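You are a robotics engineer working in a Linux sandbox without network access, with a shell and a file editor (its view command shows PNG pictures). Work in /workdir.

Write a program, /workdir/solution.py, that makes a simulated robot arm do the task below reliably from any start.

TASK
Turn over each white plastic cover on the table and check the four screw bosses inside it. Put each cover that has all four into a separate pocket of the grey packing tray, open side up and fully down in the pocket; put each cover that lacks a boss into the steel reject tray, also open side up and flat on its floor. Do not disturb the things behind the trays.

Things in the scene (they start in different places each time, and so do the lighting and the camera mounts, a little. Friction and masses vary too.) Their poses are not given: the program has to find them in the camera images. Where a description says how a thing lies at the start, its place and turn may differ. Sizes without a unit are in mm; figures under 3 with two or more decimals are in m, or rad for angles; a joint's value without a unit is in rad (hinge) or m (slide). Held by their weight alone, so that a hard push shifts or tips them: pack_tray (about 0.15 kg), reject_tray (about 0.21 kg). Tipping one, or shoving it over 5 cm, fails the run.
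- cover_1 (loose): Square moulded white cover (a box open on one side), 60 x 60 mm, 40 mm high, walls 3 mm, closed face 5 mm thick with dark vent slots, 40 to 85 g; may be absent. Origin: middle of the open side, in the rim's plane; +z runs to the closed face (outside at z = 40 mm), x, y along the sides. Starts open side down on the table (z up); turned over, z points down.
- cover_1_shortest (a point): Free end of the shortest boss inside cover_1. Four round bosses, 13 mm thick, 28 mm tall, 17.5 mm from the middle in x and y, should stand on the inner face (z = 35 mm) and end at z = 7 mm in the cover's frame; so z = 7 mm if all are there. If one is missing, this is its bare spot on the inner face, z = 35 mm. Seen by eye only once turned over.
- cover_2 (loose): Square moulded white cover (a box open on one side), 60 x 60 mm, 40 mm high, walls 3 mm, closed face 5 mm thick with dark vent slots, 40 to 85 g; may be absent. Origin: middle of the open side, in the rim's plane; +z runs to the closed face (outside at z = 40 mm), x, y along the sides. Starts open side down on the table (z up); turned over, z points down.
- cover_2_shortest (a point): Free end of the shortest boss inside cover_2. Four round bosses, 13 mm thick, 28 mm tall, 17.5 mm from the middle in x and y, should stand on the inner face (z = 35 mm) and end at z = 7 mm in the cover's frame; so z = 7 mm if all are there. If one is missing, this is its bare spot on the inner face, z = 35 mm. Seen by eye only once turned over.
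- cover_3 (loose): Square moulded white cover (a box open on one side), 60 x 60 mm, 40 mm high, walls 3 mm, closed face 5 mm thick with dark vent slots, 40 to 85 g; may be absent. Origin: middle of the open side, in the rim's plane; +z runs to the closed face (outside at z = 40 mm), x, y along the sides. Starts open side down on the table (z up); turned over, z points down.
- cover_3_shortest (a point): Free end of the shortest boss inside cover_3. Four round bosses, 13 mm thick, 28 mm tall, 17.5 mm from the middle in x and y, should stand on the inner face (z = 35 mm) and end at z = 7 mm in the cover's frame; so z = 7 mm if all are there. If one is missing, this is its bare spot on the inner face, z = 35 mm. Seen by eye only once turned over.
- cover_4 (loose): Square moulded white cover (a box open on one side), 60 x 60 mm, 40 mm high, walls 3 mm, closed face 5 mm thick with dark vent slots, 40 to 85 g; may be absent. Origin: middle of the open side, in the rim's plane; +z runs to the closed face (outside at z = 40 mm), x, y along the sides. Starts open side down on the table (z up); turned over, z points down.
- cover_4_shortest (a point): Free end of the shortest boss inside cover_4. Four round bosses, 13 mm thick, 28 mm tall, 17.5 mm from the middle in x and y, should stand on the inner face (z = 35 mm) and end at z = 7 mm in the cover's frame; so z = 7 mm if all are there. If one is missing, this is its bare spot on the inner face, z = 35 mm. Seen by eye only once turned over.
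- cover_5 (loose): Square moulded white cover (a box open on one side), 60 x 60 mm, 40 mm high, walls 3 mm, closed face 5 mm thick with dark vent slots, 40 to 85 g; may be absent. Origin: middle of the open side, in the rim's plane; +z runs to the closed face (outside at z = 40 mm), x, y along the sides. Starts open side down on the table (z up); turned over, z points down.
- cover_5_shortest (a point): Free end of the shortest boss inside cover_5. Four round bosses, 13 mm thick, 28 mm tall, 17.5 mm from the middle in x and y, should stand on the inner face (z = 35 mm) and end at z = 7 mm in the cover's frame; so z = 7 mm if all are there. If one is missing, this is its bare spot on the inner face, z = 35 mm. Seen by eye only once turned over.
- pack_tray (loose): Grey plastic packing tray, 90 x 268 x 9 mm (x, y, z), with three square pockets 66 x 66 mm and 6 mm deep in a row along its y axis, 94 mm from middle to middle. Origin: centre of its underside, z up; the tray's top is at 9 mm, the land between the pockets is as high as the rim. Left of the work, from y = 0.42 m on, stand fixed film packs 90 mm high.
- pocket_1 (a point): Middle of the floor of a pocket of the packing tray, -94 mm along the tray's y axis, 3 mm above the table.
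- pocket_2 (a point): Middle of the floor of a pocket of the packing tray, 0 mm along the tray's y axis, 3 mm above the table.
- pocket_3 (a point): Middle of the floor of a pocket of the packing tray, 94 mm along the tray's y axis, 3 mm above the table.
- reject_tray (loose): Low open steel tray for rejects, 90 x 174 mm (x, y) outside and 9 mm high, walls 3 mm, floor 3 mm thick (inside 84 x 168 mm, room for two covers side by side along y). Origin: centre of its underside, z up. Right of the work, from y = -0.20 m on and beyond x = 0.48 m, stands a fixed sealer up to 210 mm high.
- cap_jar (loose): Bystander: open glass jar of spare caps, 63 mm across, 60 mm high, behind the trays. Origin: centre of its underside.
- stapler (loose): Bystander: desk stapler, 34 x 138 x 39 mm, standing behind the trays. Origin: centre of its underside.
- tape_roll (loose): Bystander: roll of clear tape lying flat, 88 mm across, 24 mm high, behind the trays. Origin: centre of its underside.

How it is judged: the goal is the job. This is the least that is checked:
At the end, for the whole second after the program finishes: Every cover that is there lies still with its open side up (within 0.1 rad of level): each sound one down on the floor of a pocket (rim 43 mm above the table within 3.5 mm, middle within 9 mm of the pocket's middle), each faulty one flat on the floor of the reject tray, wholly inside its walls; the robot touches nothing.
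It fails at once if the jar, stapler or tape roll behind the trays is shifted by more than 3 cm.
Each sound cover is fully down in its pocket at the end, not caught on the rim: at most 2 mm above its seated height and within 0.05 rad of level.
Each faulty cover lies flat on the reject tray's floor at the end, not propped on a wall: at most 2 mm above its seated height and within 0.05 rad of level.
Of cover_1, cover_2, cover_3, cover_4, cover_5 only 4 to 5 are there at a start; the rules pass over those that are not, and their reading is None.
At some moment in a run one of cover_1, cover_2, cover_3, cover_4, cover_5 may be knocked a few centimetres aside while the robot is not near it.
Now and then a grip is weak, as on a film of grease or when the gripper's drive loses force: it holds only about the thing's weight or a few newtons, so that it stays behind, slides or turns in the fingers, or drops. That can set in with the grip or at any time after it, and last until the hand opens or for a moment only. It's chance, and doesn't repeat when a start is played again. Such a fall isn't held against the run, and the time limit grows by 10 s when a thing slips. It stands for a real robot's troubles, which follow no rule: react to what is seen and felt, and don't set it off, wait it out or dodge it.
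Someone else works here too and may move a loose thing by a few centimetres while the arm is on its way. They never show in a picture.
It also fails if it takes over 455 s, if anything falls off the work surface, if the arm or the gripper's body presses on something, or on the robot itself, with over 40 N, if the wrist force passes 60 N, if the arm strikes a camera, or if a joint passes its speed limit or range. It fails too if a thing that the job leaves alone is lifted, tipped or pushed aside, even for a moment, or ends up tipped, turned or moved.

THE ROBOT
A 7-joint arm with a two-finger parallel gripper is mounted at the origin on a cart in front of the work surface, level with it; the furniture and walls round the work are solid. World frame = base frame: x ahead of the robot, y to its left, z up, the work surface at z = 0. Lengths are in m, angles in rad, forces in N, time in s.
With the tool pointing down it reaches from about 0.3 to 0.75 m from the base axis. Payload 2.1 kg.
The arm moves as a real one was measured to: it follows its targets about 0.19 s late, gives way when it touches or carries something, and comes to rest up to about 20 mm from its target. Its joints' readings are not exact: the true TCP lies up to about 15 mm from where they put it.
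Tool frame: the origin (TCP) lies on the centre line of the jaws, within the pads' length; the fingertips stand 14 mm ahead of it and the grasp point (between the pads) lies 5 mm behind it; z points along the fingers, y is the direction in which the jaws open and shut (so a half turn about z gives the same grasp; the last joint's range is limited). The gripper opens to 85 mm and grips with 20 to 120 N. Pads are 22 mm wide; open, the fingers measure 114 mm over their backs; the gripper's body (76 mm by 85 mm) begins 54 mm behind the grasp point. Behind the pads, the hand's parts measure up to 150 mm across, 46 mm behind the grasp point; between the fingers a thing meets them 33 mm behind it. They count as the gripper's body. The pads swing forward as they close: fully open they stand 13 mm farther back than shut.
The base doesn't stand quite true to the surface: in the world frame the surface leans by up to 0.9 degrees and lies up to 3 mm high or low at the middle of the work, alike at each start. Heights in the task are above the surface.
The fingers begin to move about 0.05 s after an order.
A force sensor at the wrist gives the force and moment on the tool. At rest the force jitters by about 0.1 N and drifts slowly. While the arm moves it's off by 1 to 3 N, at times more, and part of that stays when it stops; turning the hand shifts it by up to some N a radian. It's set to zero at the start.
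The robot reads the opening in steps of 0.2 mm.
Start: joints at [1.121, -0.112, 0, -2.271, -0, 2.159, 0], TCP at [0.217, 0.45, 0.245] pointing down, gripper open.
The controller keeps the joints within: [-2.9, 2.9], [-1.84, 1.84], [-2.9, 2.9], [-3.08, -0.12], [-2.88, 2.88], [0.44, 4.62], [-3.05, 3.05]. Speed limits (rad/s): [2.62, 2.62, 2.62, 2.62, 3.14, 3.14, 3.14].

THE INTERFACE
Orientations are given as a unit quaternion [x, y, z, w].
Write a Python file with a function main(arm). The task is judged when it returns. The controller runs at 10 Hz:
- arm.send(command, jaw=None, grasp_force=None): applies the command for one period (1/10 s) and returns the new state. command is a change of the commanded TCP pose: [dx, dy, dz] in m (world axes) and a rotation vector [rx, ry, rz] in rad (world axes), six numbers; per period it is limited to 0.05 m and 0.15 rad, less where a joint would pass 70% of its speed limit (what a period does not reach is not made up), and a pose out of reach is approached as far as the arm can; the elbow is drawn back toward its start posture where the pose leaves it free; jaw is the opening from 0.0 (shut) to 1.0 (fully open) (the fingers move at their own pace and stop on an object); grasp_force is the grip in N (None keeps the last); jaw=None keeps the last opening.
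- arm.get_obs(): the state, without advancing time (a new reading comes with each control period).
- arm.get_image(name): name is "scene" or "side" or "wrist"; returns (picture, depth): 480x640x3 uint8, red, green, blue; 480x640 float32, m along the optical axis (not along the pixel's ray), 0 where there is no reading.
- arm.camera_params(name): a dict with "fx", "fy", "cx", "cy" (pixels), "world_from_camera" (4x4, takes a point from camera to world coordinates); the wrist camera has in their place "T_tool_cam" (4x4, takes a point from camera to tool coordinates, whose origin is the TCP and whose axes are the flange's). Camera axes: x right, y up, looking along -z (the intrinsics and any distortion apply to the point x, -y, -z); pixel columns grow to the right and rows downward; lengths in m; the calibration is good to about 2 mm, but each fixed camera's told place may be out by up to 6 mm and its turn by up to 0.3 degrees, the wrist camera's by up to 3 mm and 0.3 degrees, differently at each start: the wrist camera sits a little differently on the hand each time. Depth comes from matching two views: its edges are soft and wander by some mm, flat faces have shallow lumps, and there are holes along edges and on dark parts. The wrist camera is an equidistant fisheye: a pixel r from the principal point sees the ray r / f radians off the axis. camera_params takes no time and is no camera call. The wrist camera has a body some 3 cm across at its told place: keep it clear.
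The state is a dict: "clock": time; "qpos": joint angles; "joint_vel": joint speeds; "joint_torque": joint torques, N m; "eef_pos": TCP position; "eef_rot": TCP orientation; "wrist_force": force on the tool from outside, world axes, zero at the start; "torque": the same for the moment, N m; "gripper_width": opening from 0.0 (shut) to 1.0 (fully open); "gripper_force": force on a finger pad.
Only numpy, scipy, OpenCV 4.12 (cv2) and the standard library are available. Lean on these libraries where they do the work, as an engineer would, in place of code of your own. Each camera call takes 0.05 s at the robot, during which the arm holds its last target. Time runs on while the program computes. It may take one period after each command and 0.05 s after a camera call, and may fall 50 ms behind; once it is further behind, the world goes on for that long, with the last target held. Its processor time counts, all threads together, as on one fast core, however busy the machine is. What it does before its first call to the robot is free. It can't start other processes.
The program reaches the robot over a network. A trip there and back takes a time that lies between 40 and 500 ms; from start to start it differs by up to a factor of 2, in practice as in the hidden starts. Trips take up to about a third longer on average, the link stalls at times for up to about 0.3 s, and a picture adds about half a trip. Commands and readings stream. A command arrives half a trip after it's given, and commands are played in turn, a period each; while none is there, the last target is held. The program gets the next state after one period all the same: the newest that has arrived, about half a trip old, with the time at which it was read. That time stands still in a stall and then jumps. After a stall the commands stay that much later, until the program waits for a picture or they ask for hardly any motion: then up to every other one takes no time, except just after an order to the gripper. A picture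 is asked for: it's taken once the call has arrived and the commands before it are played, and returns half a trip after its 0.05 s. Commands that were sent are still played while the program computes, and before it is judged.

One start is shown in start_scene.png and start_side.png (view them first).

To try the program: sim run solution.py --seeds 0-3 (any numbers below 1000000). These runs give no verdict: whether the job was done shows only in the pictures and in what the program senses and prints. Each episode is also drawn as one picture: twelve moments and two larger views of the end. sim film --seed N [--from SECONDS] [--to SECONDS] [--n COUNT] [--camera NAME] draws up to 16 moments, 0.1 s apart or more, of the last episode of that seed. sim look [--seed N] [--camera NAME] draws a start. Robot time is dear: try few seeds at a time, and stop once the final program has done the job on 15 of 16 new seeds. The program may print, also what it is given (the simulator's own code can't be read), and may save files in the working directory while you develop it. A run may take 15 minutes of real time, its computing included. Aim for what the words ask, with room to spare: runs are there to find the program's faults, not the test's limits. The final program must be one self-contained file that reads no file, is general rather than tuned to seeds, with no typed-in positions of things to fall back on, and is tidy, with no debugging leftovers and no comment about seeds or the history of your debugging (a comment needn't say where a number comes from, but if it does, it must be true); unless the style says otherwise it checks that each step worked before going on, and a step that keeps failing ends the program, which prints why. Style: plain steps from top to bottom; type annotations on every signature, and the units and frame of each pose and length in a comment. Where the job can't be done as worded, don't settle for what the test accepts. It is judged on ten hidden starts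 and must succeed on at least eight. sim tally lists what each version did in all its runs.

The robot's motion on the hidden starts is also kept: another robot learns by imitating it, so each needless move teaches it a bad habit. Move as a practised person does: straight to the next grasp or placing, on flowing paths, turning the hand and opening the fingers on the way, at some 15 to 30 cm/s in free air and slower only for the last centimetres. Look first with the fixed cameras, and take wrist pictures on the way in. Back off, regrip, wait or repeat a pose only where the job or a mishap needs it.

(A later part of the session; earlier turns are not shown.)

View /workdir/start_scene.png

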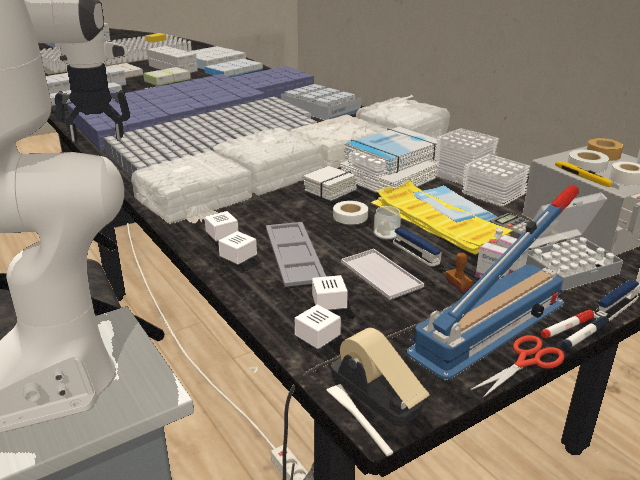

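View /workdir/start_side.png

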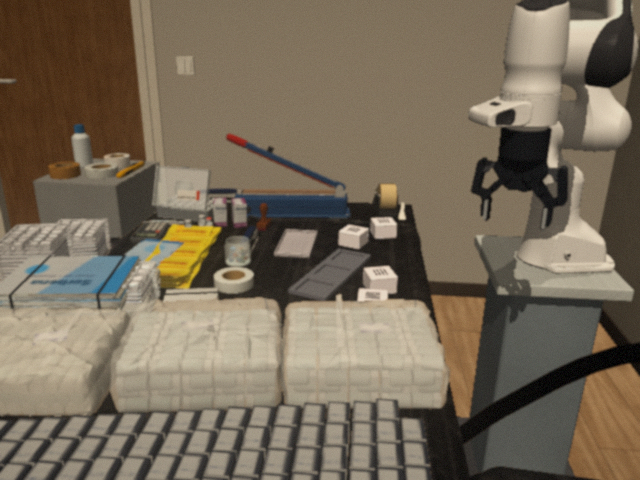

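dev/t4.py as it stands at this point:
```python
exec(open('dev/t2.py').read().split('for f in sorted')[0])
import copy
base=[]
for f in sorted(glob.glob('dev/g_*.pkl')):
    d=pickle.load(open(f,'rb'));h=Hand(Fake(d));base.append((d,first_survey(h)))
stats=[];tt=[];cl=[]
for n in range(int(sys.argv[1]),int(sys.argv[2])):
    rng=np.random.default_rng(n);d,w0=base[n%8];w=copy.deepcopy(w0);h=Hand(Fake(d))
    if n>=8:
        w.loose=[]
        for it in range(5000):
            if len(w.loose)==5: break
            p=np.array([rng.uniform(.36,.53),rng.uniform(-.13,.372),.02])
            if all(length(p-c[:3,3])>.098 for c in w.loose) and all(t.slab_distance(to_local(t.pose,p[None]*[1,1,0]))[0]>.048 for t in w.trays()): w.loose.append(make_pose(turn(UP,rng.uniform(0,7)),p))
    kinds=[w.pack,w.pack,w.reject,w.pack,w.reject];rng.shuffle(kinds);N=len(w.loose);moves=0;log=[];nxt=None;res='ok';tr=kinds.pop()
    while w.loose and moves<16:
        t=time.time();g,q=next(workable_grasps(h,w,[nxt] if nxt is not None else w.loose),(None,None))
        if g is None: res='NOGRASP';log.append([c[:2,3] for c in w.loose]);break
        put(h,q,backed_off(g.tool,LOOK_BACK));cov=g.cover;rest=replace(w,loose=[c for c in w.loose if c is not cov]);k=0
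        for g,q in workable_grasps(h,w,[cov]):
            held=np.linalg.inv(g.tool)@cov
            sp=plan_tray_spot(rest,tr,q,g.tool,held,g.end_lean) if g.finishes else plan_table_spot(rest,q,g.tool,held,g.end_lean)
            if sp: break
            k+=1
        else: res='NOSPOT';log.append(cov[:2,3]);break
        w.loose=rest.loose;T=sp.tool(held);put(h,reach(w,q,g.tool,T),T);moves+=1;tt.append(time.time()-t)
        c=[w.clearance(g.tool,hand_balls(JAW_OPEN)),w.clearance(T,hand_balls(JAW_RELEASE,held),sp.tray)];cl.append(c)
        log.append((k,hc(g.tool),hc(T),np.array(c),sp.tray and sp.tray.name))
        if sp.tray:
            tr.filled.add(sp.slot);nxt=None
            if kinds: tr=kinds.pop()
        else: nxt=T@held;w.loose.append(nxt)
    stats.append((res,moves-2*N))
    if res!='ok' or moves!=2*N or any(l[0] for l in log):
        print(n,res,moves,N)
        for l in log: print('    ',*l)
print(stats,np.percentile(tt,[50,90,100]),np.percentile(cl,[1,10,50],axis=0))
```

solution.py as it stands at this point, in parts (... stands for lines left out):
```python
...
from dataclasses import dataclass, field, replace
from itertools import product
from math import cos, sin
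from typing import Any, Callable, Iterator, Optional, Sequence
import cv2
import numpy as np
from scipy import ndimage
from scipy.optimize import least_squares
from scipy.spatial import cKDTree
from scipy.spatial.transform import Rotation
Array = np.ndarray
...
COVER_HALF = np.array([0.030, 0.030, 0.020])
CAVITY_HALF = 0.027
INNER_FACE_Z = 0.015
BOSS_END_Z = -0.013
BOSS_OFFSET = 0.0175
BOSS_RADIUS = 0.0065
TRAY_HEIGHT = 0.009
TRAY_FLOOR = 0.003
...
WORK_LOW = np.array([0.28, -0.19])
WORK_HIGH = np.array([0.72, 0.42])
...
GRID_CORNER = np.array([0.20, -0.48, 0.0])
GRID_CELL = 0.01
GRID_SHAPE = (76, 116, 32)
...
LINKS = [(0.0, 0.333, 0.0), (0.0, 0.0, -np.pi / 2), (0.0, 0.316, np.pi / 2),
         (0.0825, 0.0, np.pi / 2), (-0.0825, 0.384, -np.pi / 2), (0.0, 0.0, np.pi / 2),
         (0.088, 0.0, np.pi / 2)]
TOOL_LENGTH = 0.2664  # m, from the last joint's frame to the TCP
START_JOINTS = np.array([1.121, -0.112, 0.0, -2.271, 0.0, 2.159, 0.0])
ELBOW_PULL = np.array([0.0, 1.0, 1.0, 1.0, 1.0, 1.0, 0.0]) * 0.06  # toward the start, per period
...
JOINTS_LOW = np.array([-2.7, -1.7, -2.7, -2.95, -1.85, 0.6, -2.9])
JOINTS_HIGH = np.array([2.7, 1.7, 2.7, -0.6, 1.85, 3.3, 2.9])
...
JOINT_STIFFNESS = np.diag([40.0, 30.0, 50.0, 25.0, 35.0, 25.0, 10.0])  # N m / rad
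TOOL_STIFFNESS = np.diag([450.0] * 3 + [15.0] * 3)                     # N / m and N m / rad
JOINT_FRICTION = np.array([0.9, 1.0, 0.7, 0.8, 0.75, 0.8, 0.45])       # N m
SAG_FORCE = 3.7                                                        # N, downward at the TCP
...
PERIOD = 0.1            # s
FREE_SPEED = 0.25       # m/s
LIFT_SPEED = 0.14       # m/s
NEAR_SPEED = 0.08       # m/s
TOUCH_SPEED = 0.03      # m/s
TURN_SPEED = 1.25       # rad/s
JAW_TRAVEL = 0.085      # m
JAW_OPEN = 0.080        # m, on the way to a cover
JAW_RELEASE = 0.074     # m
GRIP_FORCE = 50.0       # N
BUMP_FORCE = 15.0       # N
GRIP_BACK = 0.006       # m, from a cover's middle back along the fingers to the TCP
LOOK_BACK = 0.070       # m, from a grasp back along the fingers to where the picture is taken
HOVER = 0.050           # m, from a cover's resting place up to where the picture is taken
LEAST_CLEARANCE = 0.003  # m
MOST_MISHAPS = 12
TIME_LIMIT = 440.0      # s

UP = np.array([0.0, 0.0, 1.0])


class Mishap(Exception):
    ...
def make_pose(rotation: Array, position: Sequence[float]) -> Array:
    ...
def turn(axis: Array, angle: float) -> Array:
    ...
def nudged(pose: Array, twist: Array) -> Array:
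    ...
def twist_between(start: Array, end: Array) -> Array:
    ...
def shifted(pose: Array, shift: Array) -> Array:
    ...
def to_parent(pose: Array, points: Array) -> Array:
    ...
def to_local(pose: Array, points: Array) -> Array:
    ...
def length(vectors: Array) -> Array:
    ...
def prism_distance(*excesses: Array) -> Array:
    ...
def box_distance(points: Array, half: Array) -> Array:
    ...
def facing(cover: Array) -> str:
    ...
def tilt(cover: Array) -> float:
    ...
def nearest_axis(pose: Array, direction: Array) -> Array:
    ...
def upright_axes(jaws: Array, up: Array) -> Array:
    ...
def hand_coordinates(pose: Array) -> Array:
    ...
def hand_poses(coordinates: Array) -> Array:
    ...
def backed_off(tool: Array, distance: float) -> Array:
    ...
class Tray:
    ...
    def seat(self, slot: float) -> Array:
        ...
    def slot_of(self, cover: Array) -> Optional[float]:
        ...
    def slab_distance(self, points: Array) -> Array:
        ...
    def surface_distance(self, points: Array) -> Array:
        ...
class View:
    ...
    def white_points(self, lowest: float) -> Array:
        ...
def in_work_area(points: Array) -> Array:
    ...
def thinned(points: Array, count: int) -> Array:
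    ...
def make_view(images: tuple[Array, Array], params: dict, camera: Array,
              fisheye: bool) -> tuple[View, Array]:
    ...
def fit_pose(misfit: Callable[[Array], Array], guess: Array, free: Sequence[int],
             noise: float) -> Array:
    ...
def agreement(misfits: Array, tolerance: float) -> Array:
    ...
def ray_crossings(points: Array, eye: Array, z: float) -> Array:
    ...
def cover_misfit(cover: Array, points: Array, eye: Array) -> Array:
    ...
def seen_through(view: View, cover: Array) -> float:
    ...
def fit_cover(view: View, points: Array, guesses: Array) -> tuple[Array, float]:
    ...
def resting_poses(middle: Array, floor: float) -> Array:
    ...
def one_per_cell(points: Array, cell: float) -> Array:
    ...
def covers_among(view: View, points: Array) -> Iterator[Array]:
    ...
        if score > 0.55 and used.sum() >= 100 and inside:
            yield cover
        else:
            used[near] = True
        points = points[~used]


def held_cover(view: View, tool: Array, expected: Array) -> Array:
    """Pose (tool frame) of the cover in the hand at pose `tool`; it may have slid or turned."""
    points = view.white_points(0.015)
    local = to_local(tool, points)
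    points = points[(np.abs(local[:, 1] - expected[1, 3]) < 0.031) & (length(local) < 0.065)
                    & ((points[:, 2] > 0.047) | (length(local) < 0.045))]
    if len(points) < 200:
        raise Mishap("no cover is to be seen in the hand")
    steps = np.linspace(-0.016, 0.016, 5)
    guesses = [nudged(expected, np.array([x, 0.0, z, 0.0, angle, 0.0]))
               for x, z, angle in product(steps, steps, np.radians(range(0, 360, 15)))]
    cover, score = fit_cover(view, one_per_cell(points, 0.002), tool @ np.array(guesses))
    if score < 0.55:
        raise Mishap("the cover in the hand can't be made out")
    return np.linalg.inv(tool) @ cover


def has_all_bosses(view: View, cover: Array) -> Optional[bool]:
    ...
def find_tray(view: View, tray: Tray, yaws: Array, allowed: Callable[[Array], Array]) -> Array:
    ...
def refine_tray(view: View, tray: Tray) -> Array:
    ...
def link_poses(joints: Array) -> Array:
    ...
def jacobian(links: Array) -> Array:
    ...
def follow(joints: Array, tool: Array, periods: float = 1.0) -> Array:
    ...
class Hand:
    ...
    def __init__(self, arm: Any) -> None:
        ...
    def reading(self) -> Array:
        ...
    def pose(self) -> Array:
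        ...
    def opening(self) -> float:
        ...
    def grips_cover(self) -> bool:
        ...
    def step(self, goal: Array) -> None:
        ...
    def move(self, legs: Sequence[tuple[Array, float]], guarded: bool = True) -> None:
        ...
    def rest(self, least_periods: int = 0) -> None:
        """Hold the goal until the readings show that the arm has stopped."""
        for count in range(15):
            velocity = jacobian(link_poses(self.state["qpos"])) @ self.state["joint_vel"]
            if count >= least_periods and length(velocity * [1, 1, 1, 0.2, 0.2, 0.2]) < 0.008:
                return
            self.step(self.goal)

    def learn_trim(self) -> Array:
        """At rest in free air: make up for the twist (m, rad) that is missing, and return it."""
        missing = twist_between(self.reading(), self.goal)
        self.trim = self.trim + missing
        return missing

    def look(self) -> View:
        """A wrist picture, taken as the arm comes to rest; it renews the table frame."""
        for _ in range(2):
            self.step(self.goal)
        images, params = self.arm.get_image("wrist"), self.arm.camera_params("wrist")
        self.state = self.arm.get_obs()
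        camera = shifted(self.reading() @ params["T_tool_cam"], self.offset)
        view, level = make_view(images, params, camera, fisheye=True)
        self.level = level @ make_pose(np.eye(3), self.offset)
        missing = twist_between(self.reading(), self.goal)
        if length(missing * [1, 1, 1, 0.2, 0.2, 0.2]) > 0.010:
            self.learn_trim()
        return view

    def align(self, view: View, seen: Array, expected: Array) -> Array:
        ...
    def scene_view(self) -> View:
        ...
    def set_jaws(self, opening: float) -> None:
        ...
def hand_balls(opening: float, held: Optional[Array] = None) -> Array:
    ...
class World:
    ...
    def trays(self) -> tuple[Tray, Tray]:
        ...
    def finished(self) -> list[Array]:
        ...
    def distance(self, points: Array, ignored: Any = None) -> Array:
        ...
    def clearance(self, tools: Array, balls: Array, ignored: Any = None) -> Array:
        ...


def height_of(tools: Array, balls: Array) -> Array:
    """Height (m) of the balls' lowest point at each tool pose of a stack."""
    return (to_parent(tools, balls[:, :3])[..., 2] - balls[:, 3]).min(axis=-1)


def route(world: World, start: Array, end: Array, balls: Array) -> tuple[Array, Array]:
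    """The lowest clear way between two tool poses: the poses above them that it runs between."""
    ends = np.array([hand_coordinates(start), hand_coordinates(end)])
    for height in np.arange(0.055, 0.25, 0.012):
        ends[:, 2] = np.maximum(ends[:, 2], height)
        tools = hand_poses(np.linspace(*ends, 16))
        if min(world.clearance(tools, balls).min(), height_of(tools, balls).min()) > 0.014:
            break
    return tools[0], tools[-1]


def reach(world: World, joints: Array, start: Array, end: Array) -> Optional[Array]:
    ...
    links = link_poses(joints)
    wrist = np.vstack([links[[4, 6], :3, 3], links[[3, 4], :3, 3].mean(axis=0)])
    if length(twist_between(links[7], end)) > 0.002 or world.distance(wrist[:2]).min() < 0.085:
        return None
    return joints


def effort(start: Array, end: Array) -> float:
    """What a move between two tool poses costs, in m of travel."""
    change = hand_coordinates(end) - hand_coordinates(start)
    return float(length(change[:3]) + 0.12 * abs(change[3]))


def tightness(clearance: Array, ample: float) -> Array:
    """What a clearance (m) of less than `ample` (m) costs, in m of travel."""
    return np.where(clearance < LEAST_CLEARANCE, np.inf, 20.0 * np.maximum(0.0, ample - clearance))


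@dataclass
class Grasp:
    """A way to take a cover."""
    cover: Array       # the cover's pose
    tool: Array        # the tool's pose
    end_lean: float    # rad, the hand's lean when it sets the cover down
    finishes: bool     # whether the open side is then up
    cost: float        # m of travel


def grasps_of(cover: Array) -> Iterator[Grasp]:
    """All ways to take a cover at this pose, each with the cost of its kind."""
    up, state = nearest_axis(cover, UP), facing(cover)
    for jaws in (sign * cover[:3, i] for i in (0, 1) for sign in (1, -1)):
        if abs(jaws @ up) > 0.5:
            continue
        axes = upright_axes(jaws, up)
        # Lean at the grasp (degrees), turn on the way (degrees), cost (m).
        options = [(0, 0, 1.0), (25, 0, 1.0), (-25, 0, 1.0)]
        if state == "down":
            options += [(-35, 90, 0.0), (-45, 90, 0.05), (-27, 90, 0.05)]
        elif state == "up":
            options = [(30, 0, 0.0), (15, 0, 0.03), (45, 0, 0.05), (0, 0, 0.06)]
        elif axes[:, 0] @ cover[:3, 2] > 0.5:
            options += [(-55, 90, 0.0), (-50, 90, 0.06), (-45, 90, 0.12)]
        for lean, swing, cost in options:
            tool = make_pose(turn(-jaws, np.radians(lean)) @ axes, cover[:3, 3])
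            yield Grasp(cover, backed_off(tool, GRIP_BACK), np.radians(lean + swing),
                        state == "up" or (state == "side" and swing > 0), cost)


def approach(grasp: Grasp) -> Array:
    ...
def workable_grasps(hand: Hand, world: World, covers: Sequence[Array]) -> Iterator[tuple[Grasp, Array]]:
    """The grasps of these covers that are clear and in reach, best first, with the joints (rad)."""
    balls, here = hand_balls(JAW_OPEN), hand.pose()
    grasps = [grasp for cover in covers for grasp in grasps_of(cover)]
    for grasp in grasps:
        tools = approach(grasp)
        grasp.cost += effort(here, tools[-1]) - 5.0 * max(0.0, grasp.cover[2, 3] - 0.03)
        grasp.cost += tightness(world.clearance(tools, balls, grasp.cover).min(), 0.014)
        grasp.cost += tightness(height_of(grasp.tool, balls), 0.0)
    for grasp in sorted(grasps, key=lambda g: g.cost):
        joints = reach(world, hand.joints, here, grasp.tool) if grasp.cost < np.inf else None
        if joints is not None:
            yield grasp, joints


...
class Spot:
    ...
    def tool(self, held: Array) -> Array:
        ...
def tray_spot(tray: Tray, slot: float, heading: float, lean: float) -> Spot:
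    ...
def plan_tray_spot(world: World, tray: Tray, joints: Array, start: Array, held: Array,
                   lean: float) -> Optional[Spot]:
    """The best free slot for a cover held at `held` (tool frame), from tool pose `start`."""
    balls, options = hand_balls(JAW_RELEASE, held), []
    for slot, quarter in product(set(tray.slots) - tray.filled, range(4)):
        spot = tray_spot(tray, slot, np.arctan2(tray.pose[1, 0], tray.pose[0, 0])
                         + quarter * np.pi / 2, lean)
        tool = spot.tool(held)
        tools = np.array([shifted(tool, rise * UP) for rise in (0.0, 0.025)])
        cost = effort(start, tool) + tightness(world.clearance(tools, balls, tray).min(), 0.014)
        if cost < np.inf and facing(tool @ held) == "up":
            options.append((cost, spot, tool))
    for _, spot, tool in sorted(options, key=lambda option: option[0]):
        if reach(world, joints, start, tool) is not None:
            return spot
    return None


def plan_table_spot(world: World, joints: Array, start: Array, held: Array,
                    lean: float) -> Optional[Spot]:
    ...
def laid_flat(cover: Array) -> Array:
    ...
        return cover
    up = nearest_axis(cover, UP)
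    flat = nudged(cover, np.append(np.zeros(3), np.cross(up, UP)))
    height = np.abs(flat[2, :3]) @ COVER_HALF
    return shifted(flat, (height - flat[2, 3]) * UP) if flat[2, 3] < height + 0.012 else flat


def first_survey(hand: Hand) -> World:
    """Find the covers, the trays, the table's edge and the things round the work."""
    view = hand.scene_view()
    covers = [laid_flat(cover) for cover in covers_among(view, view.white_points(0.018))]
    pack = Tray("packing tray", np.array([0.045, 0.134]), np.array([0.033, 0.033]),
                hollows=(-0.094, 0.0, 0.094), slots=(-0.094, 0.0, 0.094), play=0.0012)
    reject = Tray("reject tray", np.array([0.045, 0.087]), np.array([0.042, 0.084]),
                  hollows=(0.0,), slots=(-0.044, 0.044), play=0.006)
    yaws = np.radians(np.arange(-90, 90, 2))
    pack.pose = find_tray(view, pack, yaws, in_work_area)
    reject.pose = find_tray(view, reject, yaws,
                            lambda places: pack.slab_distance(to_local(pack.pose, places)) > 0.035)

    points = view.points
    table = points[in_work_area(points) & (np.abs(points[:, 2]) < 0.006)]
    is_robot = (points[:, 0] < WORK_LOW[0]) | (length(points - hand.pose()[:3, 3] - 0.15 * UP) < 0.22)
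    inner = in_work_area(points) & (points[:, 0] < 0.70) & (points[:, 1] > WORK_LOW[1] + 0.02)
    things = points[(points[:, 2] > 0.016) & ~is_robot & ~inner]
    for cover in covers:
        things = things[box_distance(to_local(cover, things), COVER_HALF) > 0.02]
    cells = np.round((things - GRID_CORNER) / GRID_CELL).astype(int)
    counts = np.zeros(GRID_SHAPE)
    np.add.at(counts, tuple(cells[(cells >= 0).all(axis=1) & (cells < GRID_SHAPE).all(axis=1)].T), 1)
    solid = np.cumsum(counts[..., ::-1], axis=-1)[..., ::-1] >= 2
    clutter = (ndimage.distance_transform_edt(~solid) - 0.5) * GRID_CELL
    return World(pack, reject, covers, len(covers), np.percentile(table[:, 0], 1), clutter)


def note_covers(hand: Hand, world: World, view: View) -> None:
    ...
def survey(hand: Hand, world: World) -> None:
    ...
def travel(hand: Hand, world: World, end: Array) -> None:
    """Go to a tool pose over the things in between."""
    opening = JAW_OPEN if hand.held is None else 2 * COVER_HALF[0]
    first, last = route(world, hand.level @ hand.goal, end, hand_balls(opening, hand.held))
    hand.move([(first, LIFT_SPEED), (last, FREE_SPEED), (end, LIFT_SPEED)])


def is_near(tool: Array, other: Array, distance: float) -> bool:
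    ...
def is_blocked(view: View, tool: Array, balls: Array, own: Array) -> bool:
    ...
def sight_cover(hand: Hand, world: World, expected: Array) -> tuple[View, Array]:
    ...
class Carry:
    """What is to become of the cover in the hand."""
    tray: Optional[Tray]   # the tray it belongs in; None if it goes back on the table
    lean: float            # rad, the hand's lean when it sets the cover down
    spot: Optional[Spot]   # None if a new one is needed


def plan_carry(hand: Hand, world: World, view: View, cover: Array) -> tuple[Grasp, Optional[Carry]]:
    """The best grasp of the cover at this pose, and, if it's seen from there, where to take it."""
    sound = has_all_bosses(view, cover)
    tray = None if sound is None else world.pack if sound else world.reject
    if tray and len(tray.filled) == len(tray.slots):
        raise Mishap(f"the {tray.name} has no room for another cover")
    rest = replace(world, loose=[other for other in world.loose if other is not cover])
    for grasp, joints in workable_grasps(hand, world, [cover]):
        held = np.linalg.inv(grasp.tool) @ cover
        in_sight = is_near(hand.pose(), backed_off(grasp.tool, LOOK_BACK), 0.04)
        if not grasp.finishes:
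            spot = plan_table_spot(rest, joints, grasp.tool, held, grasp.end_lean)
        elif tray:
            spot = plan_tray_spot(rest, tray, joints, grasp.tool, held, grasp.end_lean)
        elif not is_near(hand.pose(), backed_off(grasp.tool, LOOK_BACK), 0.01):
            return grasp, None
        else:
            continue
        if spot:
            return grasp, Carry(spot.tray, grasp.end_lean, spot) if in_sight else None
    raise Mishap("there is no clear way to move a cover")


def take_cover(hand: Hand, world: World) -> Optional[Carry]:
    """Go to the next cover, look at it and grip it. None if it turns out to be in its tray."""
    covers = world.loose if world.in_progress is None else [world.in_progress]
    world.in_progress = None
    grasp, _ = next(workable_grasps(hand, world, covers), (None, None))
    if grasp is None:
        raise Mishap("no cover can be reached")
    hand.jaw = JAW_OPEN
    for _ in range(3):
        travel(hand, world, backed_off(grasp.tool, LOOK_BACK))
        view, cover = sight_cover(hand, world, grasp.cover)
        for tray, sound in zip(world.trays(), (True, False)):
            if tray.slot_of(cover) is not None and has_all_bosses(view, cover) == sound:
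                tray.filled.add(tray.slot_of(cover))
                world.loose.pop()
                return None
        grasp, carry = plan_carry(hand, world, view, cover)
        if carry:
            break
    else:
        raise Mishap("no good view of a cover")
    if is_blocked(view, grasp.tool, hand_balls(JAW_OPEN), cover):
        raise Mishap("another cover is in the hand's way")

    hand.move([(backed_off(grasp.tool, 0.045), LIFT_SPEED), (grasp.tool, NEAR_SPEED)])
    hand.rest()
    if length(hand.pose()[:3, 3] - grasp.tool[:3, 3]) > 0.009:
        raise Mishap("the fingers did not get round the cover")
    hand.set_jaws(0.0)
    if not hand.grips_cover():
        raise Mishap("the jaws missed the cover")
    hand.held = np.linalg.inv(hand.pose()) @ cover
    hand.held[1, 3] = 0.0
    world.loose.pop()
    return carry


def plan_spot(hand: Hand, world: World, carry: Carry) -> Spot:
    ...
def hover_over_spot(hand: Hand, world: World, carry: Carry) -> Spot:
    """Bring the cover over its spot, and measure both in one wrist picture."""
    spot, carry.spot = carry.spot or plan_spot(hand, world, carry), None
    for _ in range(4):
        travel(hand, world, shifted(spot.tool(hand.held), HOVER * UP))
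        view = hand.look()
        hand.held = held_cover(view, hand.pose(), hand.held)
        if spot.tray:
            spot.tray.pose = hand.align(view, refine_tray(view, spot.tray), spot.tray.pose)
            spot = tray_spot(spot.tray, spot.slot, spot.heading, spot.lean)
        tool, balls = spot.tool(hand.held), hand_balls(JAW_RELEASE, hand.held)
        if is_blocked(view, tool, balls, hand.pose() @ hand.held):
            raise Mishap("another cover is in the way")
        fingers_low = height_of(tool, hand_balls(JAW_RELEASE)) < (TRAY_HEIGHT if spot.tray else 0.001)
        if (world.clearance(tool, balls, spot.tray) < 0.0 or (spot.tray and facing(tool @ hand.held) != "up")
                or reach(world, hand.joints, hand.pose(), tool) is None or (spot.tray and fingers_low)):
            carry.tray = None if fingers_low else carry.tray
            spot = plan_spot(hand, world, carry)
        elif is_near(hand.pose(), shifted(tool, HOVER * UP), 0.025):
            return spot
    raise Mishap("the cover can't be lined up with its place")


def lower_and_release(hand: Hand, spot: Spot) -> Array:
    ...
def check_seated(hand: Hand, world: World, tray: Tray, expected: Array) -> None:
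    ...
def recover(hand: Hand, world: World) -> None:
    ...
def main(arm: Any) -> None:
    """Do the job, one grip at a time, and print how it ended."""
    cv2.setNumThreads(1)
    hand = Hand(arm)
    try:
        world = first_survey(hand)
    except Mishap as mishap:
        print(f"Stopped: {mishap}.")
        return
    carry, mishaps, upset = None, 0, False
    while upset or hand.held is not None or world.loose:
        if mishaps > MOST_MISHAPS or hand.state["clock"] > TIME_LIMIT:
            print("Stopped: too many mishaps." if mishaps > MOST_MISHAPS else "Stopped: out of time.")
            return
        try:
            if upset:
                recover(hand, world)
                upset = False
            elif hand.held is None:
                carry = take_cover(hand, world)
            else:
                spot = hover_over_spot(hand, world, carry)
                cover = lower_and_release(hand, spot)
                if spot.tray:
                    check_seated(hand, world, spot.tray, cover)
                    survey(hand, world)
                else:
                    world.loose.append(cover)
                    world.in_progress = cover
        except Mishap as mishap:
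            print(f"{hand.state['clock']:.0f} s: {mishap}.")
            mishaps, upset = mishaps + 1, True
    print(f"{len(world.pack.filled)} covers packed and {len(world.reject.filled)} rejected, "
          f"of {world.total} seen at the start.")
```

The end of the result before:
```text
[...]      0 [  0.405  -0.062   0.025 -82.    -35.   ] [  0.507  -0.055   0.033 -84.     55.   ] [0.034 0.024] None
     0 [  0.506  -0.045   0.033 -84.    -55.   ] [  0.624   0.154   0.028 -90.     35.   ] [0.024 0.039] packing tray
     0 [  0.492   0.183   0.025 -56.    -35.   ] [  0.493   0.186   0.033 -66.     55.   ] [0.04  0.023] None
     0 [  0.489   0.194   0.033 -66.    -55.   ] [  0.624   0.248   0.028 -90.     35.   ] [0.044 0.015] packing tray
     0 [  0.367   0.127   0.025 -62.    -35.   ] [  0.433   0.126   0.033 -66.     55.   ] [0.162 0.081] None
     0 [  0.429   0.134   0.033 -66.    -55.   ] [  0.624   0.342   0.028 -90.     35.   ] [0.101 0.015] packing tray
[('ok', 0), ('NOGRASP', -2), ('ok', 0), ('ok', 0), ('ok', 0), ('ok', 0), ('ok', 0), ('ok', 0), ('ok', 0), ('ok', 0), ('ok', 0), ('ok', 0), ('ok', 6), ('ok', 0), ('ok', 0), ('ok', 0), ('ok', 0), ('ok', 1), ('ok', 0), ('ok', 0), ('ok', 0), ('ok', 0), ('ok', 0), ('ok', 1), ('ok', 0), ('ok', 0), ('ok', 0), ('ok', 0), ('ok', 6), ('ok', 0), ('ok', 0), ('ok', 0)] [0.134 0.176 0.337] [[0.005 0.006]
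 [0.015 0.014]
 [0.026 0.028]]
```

```bash
cd /workdir; python3 - <<'E'
s=open('solution.py').read()
def rep(a,b,cnt=1):
    global s
    assert s.count(a)>=1,a
    s=s.replace(a,b)
def between(a,b,new):
    global s
    i=s.index(a);j=s.index(b,i);s=s[:i]+new+s[j:]
rep("(ndimage.distance_transform_edt(~solid) - 0.5) * GRID_CELL","ndimage.distance_transform_edt(~solid) * GRID_CELL")
between("def route(","def effort(",'''def corners_between(start: Array, end: Array, height: float) -> Array:
    """Rows of hand coordinates (m, rad) from above one tool pose to above another.

    They are at least at `height` (m). For a long turn the hand comes upright first, which keeps
    the wrist from flipping.
    """
    first, last = hand_coordinates(start), hand_coordinates(end)
    corners = first + np.outer([0.0, 0.3, 0.7, 1.0], last - first)
    if abs(last[3] - first[3]) > 1.0:
        corners[1:3, 3] = first[3] + np.array([0.15, 0.85]) * (last[3] - first[3])
        corners[1:3, 4] = np.clip(corners[1:3, 4], 0.0, 0.1)
    corners[:, 2] = np.maximum(corners[:, 2], height)
    return corners


def poses_along(corners: Array) -> Array:
    """A stack of tool poses, a short stride apart, along rows of hand coordinates (m, rad)."""
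    rows = [corners[:1]]
    for first, last in zip(corners, corners[1:]):
        strides = max(length(last[:3] - first[:3]) / 0.03, length(last[3:] - first[3:]) / 0.2)
        rows.append(np.linspace(first, last, int(strides) + 2)[1:])
    return hand_poses(np.vstack(rows))


def route(world: World, start: Array, end: Array, balls: Array) -> Array:
    """The lowest clear way between two tool poses, as a stack of poses from above one to the other."""
    for height in np.arange(0.055, 0.25, 0.012):
        corners = corners_between(start, end, height)
        tools = poses_along(corners)
        if min(world.clearance(tools, balls).min(), height_of(tools, balls).min()) > 0.014:
            break
    return hand_poses(corners)


def reach(world: World, joints: Array, start: Array, end: Array) -> Optional[Array]:
    """The joints (rad) after a move between two tool poses, or None if the arm can't make it."""
    for tool in [*poses_along(corners_between(start, end, 0.085)), end, end]:
        before, joints = joints, follow(joints, tool, 2.0)
        if ((joints < JOINTS_LOW) | (joints > JOINTS_HIGH) | (np.abs(joints - before) > 0.7)).any():
            return None
    links = link_poses(joints)
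    if length(twist_between(links[7], end)) > 0.002 or world.distance(links[[4, 6], :3, 3]).min() < 0.09:
        return None
    return joints


''')
rep('''    first, last = route(world, hand.level @ hand.goal, end, hand_balls(opening, hand.held))
    hand.move([(first, LIFT_SPEED), (last, FREE_SPEED), (end, LIFT_SPEED)])''','''    first, *onward = route(world, hand.level @ hand.goal, end, hand_balls(opening, hand.held))
    hand.move([(first, LIFT_SPEED), *[(tool, FREE_SPEED) for tool in onward], (end, LIFT_SPEED)])''')
rep('''def tightness(clearance: Array, ample: float) -> Array:
    """What a clearance (m) of less than `ample` (m) costs, in m of travel."""
    return np.where(clearance < LEAST_CLEARANCE, np.inf, 20.0 * np.maximum(0.0, ample - clearance))
''','''def tightness(clearance: Array, ample: float, least: float = 0.003) -> Array:
    """What a clearance (m) between `ample` and `least` (m) costs, in m of travel."""
    cost = 20.0 * np.maximum(0.0, ample - clearance) + 200.0 * np.maximum(0.0, 0.003 - clearance)
    return np.where(clearance < least, np.inf, cost)
''')
rep("LEAST_CLEARANCE = 0.003  # m\n","")
rep("JAW_RELEASE = 0.074     # m\n","JAW_NARROW = 0.073      # m, to let go, and on the way to a cover in a tight place\n")
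rep("JAW_RELEASE","JAW_NARROW")
rep("options = [(0, 0, 1.0), (25, 0, 1.0), (-25, 0, 1.0)]","options = [(lean, 0, 1.0) for lean in (0, 15, -15, 30, -30)]")
rep("(-27, 90, 0.05)]","(-27, 90, 0.05), (-20, 90, 0.2)]")
rep("    cost: float        # m of travel\n","    cost: float        # m of travel\n    opening: float = JAW_OPEN  # m, on the way in\n")
between("    balls, here = hand_balls(JAW_OPEN), hand.pose()","    for grasp in sorted(grasps",'''    wide, narrow, here = hand_balls(JAW_OPEN), hand_balls(JAW_NARROW), hand.pose()
    grasps = [grasp for cover in covers for grasp in grasps_of(cover)]
    for grasp in grasps:
        tools = approach(grasp)
        clearance = world.clearance(tools, wide, grasp.cover).min()
        if -0.008 < clearance < 0.005:
            clearance = world.clearance(tools, narrow, grasp.cover).min()
            grasp.opening, grasp.cost = JAW_NARROW, grasp.cost + 0.1
        grasp.cost += effort(here, tools[-1]) - 5.0 * max(0.0, grasp.cover[2, 3] - 0.03)
        grasp.cost += tightness(clearance, 0.014, -0.004) + tightness(height_of(grasp.tool, wide), 0.0)
''')
between("def plan_carry(","    if is_blocked(view, grasp.tool",'''def plan_carry(hand: Hand, world: World, covers: Sequence[Array],
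               tray: Optional[Tray]) -> tuple[Grasp, Carry]:
    """The best grasp of one of these covers and where to take it. `tray` is its tray, if known."""
    for grasp, joints in workable_grasps(hand, world, covers):
        rest = replace(world, loose=[cover for cover in world.loose if cover is not grasp.cover])
        held = np.linalg.inv(grasp.tool) @ grasp.cover
        if not grasp.finishes:
            spot = plan_table_spot(rest, joints, grasp.tool, held, grasp.end_lean)
        elif tray:
            spot = plan_tray_spot(rest, tray, joints, grasp.tool, held, grasp.end_lean)
        else:
            return grasp, Carry(None, grasp.end_lean, None)
        if spot:
            return grasp, Carry(spot.tray, grasp.end_lean, spot)
    raise Mishap("there is no clear way to move a cover")


def take_cover(hand: Hand, world: World) -> Optional[Carry]:
    """Go to the next cover, look at it and grip it. None if it turns out to be in its tray."""
    covers = world.loose if world.in_progress is None else [world.in_progress]
    grasp, _ = plan_carry(hand, world, covers, None)
    world.in_progress, tray = None, None
    for _ in range(3):
        hand.jaw = grasp.opening
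        travel(hand, world, backed_off(grasp.tool, LOOK_BACK))
        view, cover = sight_cover(hand, world, grasp.cover)
        sound = has_all_bosses(view, cover)
        tray = tray if sound is None else world.pack if sound else world.reject
        if tray and tray.slot_of(cover) is not None:
            tray.filled.add(tray.slot_of(cover))
            world.loose.pop()
            return None
        if tray and len(tray.filled) == len(tray.slots):
            raise Mishap(f"the {tray.name} has no room for another cover")
        grasp, carry = plan_carry(hand, world, [cover], tray)
        if carry.spot and is_near(hand.pose(), backed_off(grasp.tool, LOOK_BACK), 0.04):
            break
    else:
        raise Mishap("no good view of a cover")
''')
rep("    if is_blocked(view, grasp.tool, hand_balls(JAW_OPEN), cover):","    hand.jaw = grasp.opening\n    if is_blocked(view, grasp.tool, hand_balls(grasp.opening), cover):")
open('solution.py','w').write(s)
t=open('dev/t4.py').read()
i=t.index("        t=time.time();g,q=next");j=t.index("        w.loose=rest.loose")
t=t[:i]+'''        t=time.time()
        try:
            g0,_=plan_carry(h,w,[nxt] if nxt is not None else w.loose,None);t1=time.time()-t;t=time.time()
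            T=backed_off(g0.tool,LOOK_BACK);put(h,reach(w,h.joints,h.pose(),g0.tool),T);cov=g0.cover
            g,ca=plan_carry(h,w,[cov],tr);sp=ca.spot;k=int(not is_near(g.tool,g0.tool,.04));tt.append(t1)
        except Mishap as e: res=str(e);log.append((1,[c[:2,3] for c in w.loose]));break
        rest=replace(w,loose=[c for c in w.loose if c is not cov]);held=np.linalg.inv(g.tool)@cov;q=reach(w,h.joints,h.pose(),g.tool)
'''+t[j:]
open('dev/t4.py','w').write(t.replace('JAW_RELEASE','JAW_NARROW'))
E
for a in "0 30" "30 60" "60 90"; do OMP_NUM_THREADS=1 python3 dev/t4.py $a > "dev/log_${a// /_}" 2>&1 & done; wait; cat dev/log_*
```

```text
[('ok', 0), ('ok', 0), ('ok', 0), ('ok', 0), ('ok', 0), ('ok', 0), ('ok', 0), ('ok', 0), ('ok', 0), ('ok', 0), ('ok', 0), ('ok', 0), ('ok', 0), ('ok', 0), ('ok', 0), ('ok', 0), ('ok', 0), ('ok', 0), ('ok', 0), ('ok', 0), ('ok', 0), ('ok', 0), ('ok', 0), ('ok', 0), ('ok', 0), ('ok', 0), ('ok', 0), ('ok', 0), ('ok', 0), ('ok', 0)] [0.091 0.186 0.42 ] [[0.005 0.008]
 [0.015 0.015]
 [0.026 0.027]]
[('ok', 0), ('ok', 0), ('ok', 0), ('ok', 0), ('ok', 0), ('ok', 0), ('ok', 0), ('ok', 0), ('ok', 0), ('ok', 0), ('ok', 0), ('ok', 0), ('ok', 0), ('ok', 0), ('ok', 0), ('ok', 0), ('ok', 0), ('ok', 0), ('ok', 0), ('ok', 0), ('ok', 0), ('ok', 0), ('ok', 0), ('ok', 0), ('ok', 0), ('ok', 0), ('ok', 0), ('ok', 0), ('ok', 0), ('ok', 0)] [0.09  0.195 0.46 ] [[0.008 0.003]
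 [0.015 0.015]
 [0.025 0.027]]
63 ok 11 5
     0 [  0.364   0.361   0.025  78.    -27.   ] [ 0.507 -0.125  0.033 60.    63.   ] [0.024 0.008] None
     0 [ 0.506 -0.127  0.035 60.    30.   ] [ 0.386 -0.107  0.035 60.    30.   ] [0.016 0.031] None
     0 [  0.382  -0.114   0.033  60.    -55.   ] [ 0.548  0.156  0.028 90.    35.   ] [0.013 0.037] packing tray
     0 [  0.442   0.266   0.025  70.    -35.   ] [  0.433   0.266   0.033 -48.     55.   ] [0.015 0.024] None
     0 [  0.426   0.274   0.033 -48.    -55.   ] [  0.596   0.002   0.028 -86.     35.   ] [0.021 0.042] reject tray
     0 [   0.445   -0.036    0.025 -120.     -35.   ] [   0.397   -0.034    0.033 -120.      55.   ] [0.02  0.066] None
     0 [   0.402   -0.026    0.034 -120.     -50.   ] [  0.548   0.337   0.028 -90.     40.   ] [0.013 0.068] packing tray
     0 [   0.394    0.127    0.025 -100.     -35.   ] [   0.398    0.145    0.033 -102.      55.   ] [0.034 0.022] None
     0 [   0.4      0.155    0.033 -102.     -55.   ] [  0.548   0.244   0.028 -90.     35.   ] [0.041 0.015] packing tray
     0 [   0.494    0.065    0.025 -117.     -35.   ] [   0.443    0.025    0.033 -102.      55.   ] [0.009 0.06 ] None
     0 [   0.445    0.035    0.033 -102.     -55.   ] [  0.602  -0.086   0.028 -86.     35.   ] [0.022 0.027] reject tray
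[('ok', 0), ('ok', 0), ('ok', 0), ('ok', 1), ('ok', 0), ('ok', 0), ('ok', 0), ('ok', 0), ('ok', 0), ('ok', 0), ('ok', 0), ('ok', 0), ('ok', 0), ('ok', 0), ('ok', 0), ('ok', 0), ('ok', 0), ('ok', 0), ('ok', 0), ('ok', 0), ('ok', 0), ('ok', 0), ('ok', 0), ('ok', 0), ('ok', 0), ('ok', 0), ('ok', 0), ('ok', 0), ('ok', 0), ('ok', 0)] [0.089 0.192 0.347] [[0.009 0.008]
 [0.015 0.015]
 [0.025 0.027]]
```

```bash
cd /workdir; cat > dev/tail.py <<'E'

import pickle as _pk, time as _tm
_main=main; _H=[None]; _rec={'pics':[],'steps':[]}
np.set_printoptions(precision=1,suppress=True,linewidth=170)
def _p(*a): print(f"[{_H[0].state['clock']:.1f}]",*a)
def _hc(T): c=hand_coordinates(T);return np.r_[c[:3]*1000,np.degrees(c[3:])].round()
def _tw(t): return np.r_[t[:3]*1000,np.degrees(t[3:])]
def _wrap(name,after,owner=None):
    f=getattr(owner,name) if owner else globals()[name]
    def g(*a,**k):
        r=f(*a,**k); after(r,*a); return r
    if owner: setattr(owner,name,g)
    else: globals()[name]=g
_wrap('__init__',lambda r,h,a:_H.__setitem__(0,h),Hand)
_wrap('first_survey',lambda w,h:_p('first',[(c[:2,3]*1000).round() for c in w.loose],w.pack.pose[:2,3]*1000,w.reject.pose[:2,3]*1000))
_wrap('survey',lambda r,h,w:_p('survey',[(facing(c),(c[:3,3]*1000).round()) for c in w.loose],w.pack.filled,w.reject.filled))
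_V=True
if _V:
  _wrap('look',lambda r,h:_p(' look',_hc(h.pose()),'err',_tw(twist_between(h.goal,h.reading())),'v',round(float(abs(h.state['joint_vel']).max()),3)),Hand)
  _wrap('align',lambda r,h,v,s,e:_p('  align',(s-e)[:3,3]*1000,'off',h.offset[:2]*1000,'tilt',round(tilt(s),3)),Hand)
  _wrap('learn_trim',lambda r,h:_p('  trim',_tw(r)),Hand)
  _wrap('set_jaws',lambda r,h,o:_p('  jaws',round(h.opening()*1000,1),round(h.state['gripper_force']),'err',_tw(twist_between(h.goal,h.reading())),'F',h.state['wrist_force']),Hand)
  _wrap('held_cover',lambda r,v,T,e:_p('  held',_tw(twist_between(e,r))))
  _wrap('has_all_bosses',lambda r,v,c:r is None or _p('  sound',r))
  _wrap('slot_of',lambda r,t,c:r is None and facing(c)!='up' or _p('  slot',t.name,r,'tilt',round(tilt(c),3),min((to_local(t.seat(s),c[None,:3,3])[0]*1000 for s in t.slots),key=length)),Tray)
class _Arm:
    def __init__(s,a): s.a=a
    def __getattr__(s,n): return getattr(s.a,n)
    def send(s,c,**k):
        o=s.a.send(c,**k); _rec['steps'].append((o,_H[0].goal,k['jaw'],c)); return o
    def get_image(s,n):
        r=s.a.get_image(n); _rec['pics'].append((n,r,s.a.camera_params(n),s.a.get_obs(),_H[0].offset,_H[0].held)); return r
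def main(arm):
    try: _main(_Arm(arm))
    finally:
        n=f'/workdir/dev/r_{int(_tm.time()*1000)%10**8}.pkl'; print(n); _pk.dump(_rec,open(n,'wb'))
E
cat > dev/go.sh <<'E'
cd /workdir; cat solution.py dev/tail.py > dev/run.py; [ -n "$2" ] && sed -i 's/^_V=True/_V=False/' dev/run.py; sim run dev/run.py --seeds $1
E
df -h /workdir | tail -1; bash dev/go.sh 0
```

```text
/dev/vda        252G  2.0G   80G   3% /
seed 0: ran (107.74 s, 3.43 s of it while the program computed)
  peaks (forces smoothed over 0.04 s; joint_speed as a share of its limit): {'wrist_N': 9.14, 'joint_speed': 0.63}; upsets: ['cover_2 knocked at 52.8 s']
  printed:
    [0.3] first [array([ 423., -131.]), array([488.,  69.]), array([464., 343.]), array([369., 280.])] [558.3 268.5] [649.3 101.4]
    [4.4]  look [363. 235.  75.  82. -36.   0.] err [ 0.2 -1.  -1.9  0.2  0.3 -0.1] v 0.001
    [4.4]   align [-3.3  3.3 -0.1] off [ 3.3 -3.3] tilt 0.002
    7 s: the fingers did not get round the cover.
    [6.7]   jaws 80.0 0 err [ 6.2  3.9  5.4  0.6 -1.4  0.8] F [-1.1 -0.1  2. ]
    [9.9] survey [('down', array([ 422., -131.,   20.])), ('down', array([487.,  69.,  20.])), ('down', array([369., 280.,  20.])), ('down', array([463., 342.,  20.]))] set() set()
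    [11.7]  look [365. 236.  82.  83. -36.   2.] err [-0.2 -1.5  0.7  0.9  0.9 -0.3] v 0.013
    [11.7]   align [ 1.2 -0.1 -0.1] off [ 2.1 -3.2] tilt 0.004
    [14.3]   jaws 59.1 54 err [ 2.2 -1.2 -0.8 -0.5 -0.8  1. ] F [-2.  -0.4  3.3]
    [18.6]  look [378. 252.  83. 137.  58.   3.] err [-3.7 -2.2 -7.3 -1.1 -0.1  0.8] v 0.037
    [18.6]   held [-0.1 -0.2  0.7 -0.3  0.5  0.6]
    [20.9]   jaws 72.4 0 err [ 2.5  2.4 -1.3 -0.1 -0.6  0.3] F [-2.5 -3.2 -2.9]
    [25.0]  look [430. 208.  67. 131. -57.   0.] err [ 0.1  3.5 -0.6 -0.4  1.4 -0.6] v 0.157
    [25.0]   align [ 4.4 -8.7 -0.2] off [-2.4  5.5] tilt 0.014
    [25.0]   sound False
    [28.0]   jaws 58.9 57 err [ 1.5  0.7 -0.8 -0.7  1.5 -0.7] F [-2.7 -2.1  3. ]
    [31.5]  look [651. 152.  81.  88.  36.  -0.] err [ 2.   0.4 -4.2 -0.6 -0.   0.1] v 0.048
    [31.5]   held [ 0.3  0.6 -1.4 -0.6 -0.2  0.8]
    [31.5]   align [ 1.  13.1  0. ] off [-3.4 -7.7] tilt 0.0
    34 s: the cover is caught on something.
    [36.6] survey [('down', array([ 421., -130.,   20.])), ('down', array([487.,  69.,  20.])), ('down', array([462., 342.,  20.]))] set() set()
    [38.1]  look [646. 146.  72.  92.  34.   2.] err [ 0.  -1.2 -4.3  0.2  0.9 -0.1] v 0.001
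    [38.1]   held [ 0.  -0.  -0.1 -0.  -0.1 -0.4]
    [38.1]   align [-2.3  4.8  0. ] off [ -1.  -12.5] tilt 0.0
    41 s: the cover is caught on something.
    [43.1] survey [('down', array([ 421., -130.,   20.])), ('down', array([486.,  69.,  20.])), ('down', array([464., 342.,  20.]))] set() set()
    [44.7]  look [645. 149.  73.  92.  33.   1.] err [-0.6 -1.2 -4.   0.7  1.  -0.3] v 0.002
    [44.7]   held [ 0.   0.1  0.3 -0.   0.4  0.2]
    [44.7]   align [ 0.2 -4.1  0. ] off [-1.2 -8.4] tilt 0.0
    47 s: the cover is caught on something.
    [49.6] survey [('down', array([ 421., -130.,   20.])), ('down', array([488.,  70.,  20.])), ('down', array([463., 343.,  20.]))] set() set()
    [51.2]  look [645. 147.  74.  90.  33.   1.] err [-1.2 -1.3 -3.4  0.9  1.  -0.5] v 0.004
    [51.2]   held [-0.1 -0.1 -0.2  0.1 -0.3 -0. ]
    [51.2]   align [1.  1.3 0. ] off [-2.3 -9.6] tilt 0.0
    54 s: the cover is caught on something.
    [56.2] survey [('down', array([ 352., -120.,   20.])), ('down', array([487.,  70.,  20.])), ('down', array([464., 344.,  20.]))] set() set()
    [57.7]  look [646. 147.  73.  90.  33.   1.] err [-1.2 -1.2 -3.7  1.1  1.  -0.5] v 0.015
    [57.7]   held [ 0.4 -0.1  5.8  0.2 -0.6 -0.1]
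    [57.7]   align [0.1 1.4 0. ] off [ -2.4 -11. ] tilt 0.0
    [60.0]   jaws 72.8 0 err [-0.6 -1.3  0.8  0.4  0.6 -0.2] F [-1.3 -0.8 -1.7]
    [61.7]  look [647. 156.  93.  92.  34.  -1.] err [ 2.5  5.5  0.6 -0.  -0.5  0.1] v 0.006
    [61.7]   slot reject tray 0.044 tilt 0.005 [-2.8  0.8  0.1]
    [62.2] survey [('down', array([ 352., -123.,   20.])), ('down', array([486.,  68.,  20.])), ('down', array([463., 343.,  20.]))] set() {0.044}
    [65.2]  look [492.  25.  71.  94. -36.   1.] err [ 1.3 -0.6 -0.8  1.7  0.8 -0.5] v 0.076
    [65.2]   align [ 0.8 -3.1  0. ] off [-3.2 -7.9] tilt 0.001
    [68.4]   jaws 58.7 55 err [ 2.3  0.9 -0.3  0.   1.3 -1.1] F [-1.6 -0.7  1.6]
    [71.8]  look [489.  78.  90.  93.  55.  -2.] err [-1.4  2.6 -4.2  0.2  0.5 -0.2] v 0.069
    [71.8]   held [-8.2  0.2 -0.9 -0.4 -0.9  1.2]
    [74.2]   jaws 71.4 0 err [-1.8  0.9  2.   0.6  0.3 -0.4] F [-2.3 -1.3 -2.5]
    [78.3]  look [499.  11.  64.  94. -57.   1.] err [ 3.4  3.5 -1.5  0.5  1.1 -0.8] v 0.109
    [78.3]   align [-2.2 -2.4 -0.3] off [-1.  -5.5] tilt 0.005
    [78.3]   sound True
    [81.5]   jaws 59.3 55 err [ 0.4  1.1  0.   0.3  1.7 -0.7] F [-1.8 -1.   2.9]
    [85.7]   trim [23.6 44.9  3.8 -2.6  0.8  0.6]
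    [85.7]  look [540. 245.  72.  68.  33.  -0.] err [-23.6 -44.9  -3.8   2.6  -0.8  -0.6] v 0.047
    [85.7]   held [-1.1  0.4 -0.2 -0.4 -0.3 -0.1]
    [85.7]   align [-13.1 -35.6   0. ] off [-1.  -5.5] tilt 0.0
    [87.9]   trim [-18.3  69.  -14.2  -2.4   3.7  11.6]
    [89.3]   trim [-1.6 18.9 -7.8 -2.   2.4  6.5]
    [90.3]   trim [ 8.1 13.3  0.8 -1.1 -0.   1.2]
    [91.4]   trim [ 8.9 11.5  0.3 -0.8  0.3 -0.9]
    94 s: the cover is caught on something.
    98 s: the packing tray is not to be seen.
    99 s: the packing tray is not to be seen.
    101 s: the packing tray is not to be seen.
    102 s: the packing tray is not to be seen.
    103 s: the packing tray is not to be seen.
    105 s: the packing tray is not to be seen.
    106 s: the packing tray is not to be seen.
    Stopped: too many mishaps.
    /workdir/dev/r_19300661.pkl
seed 0 drawn, picture: /workdir/pics/film_12_0.png
1 run
```

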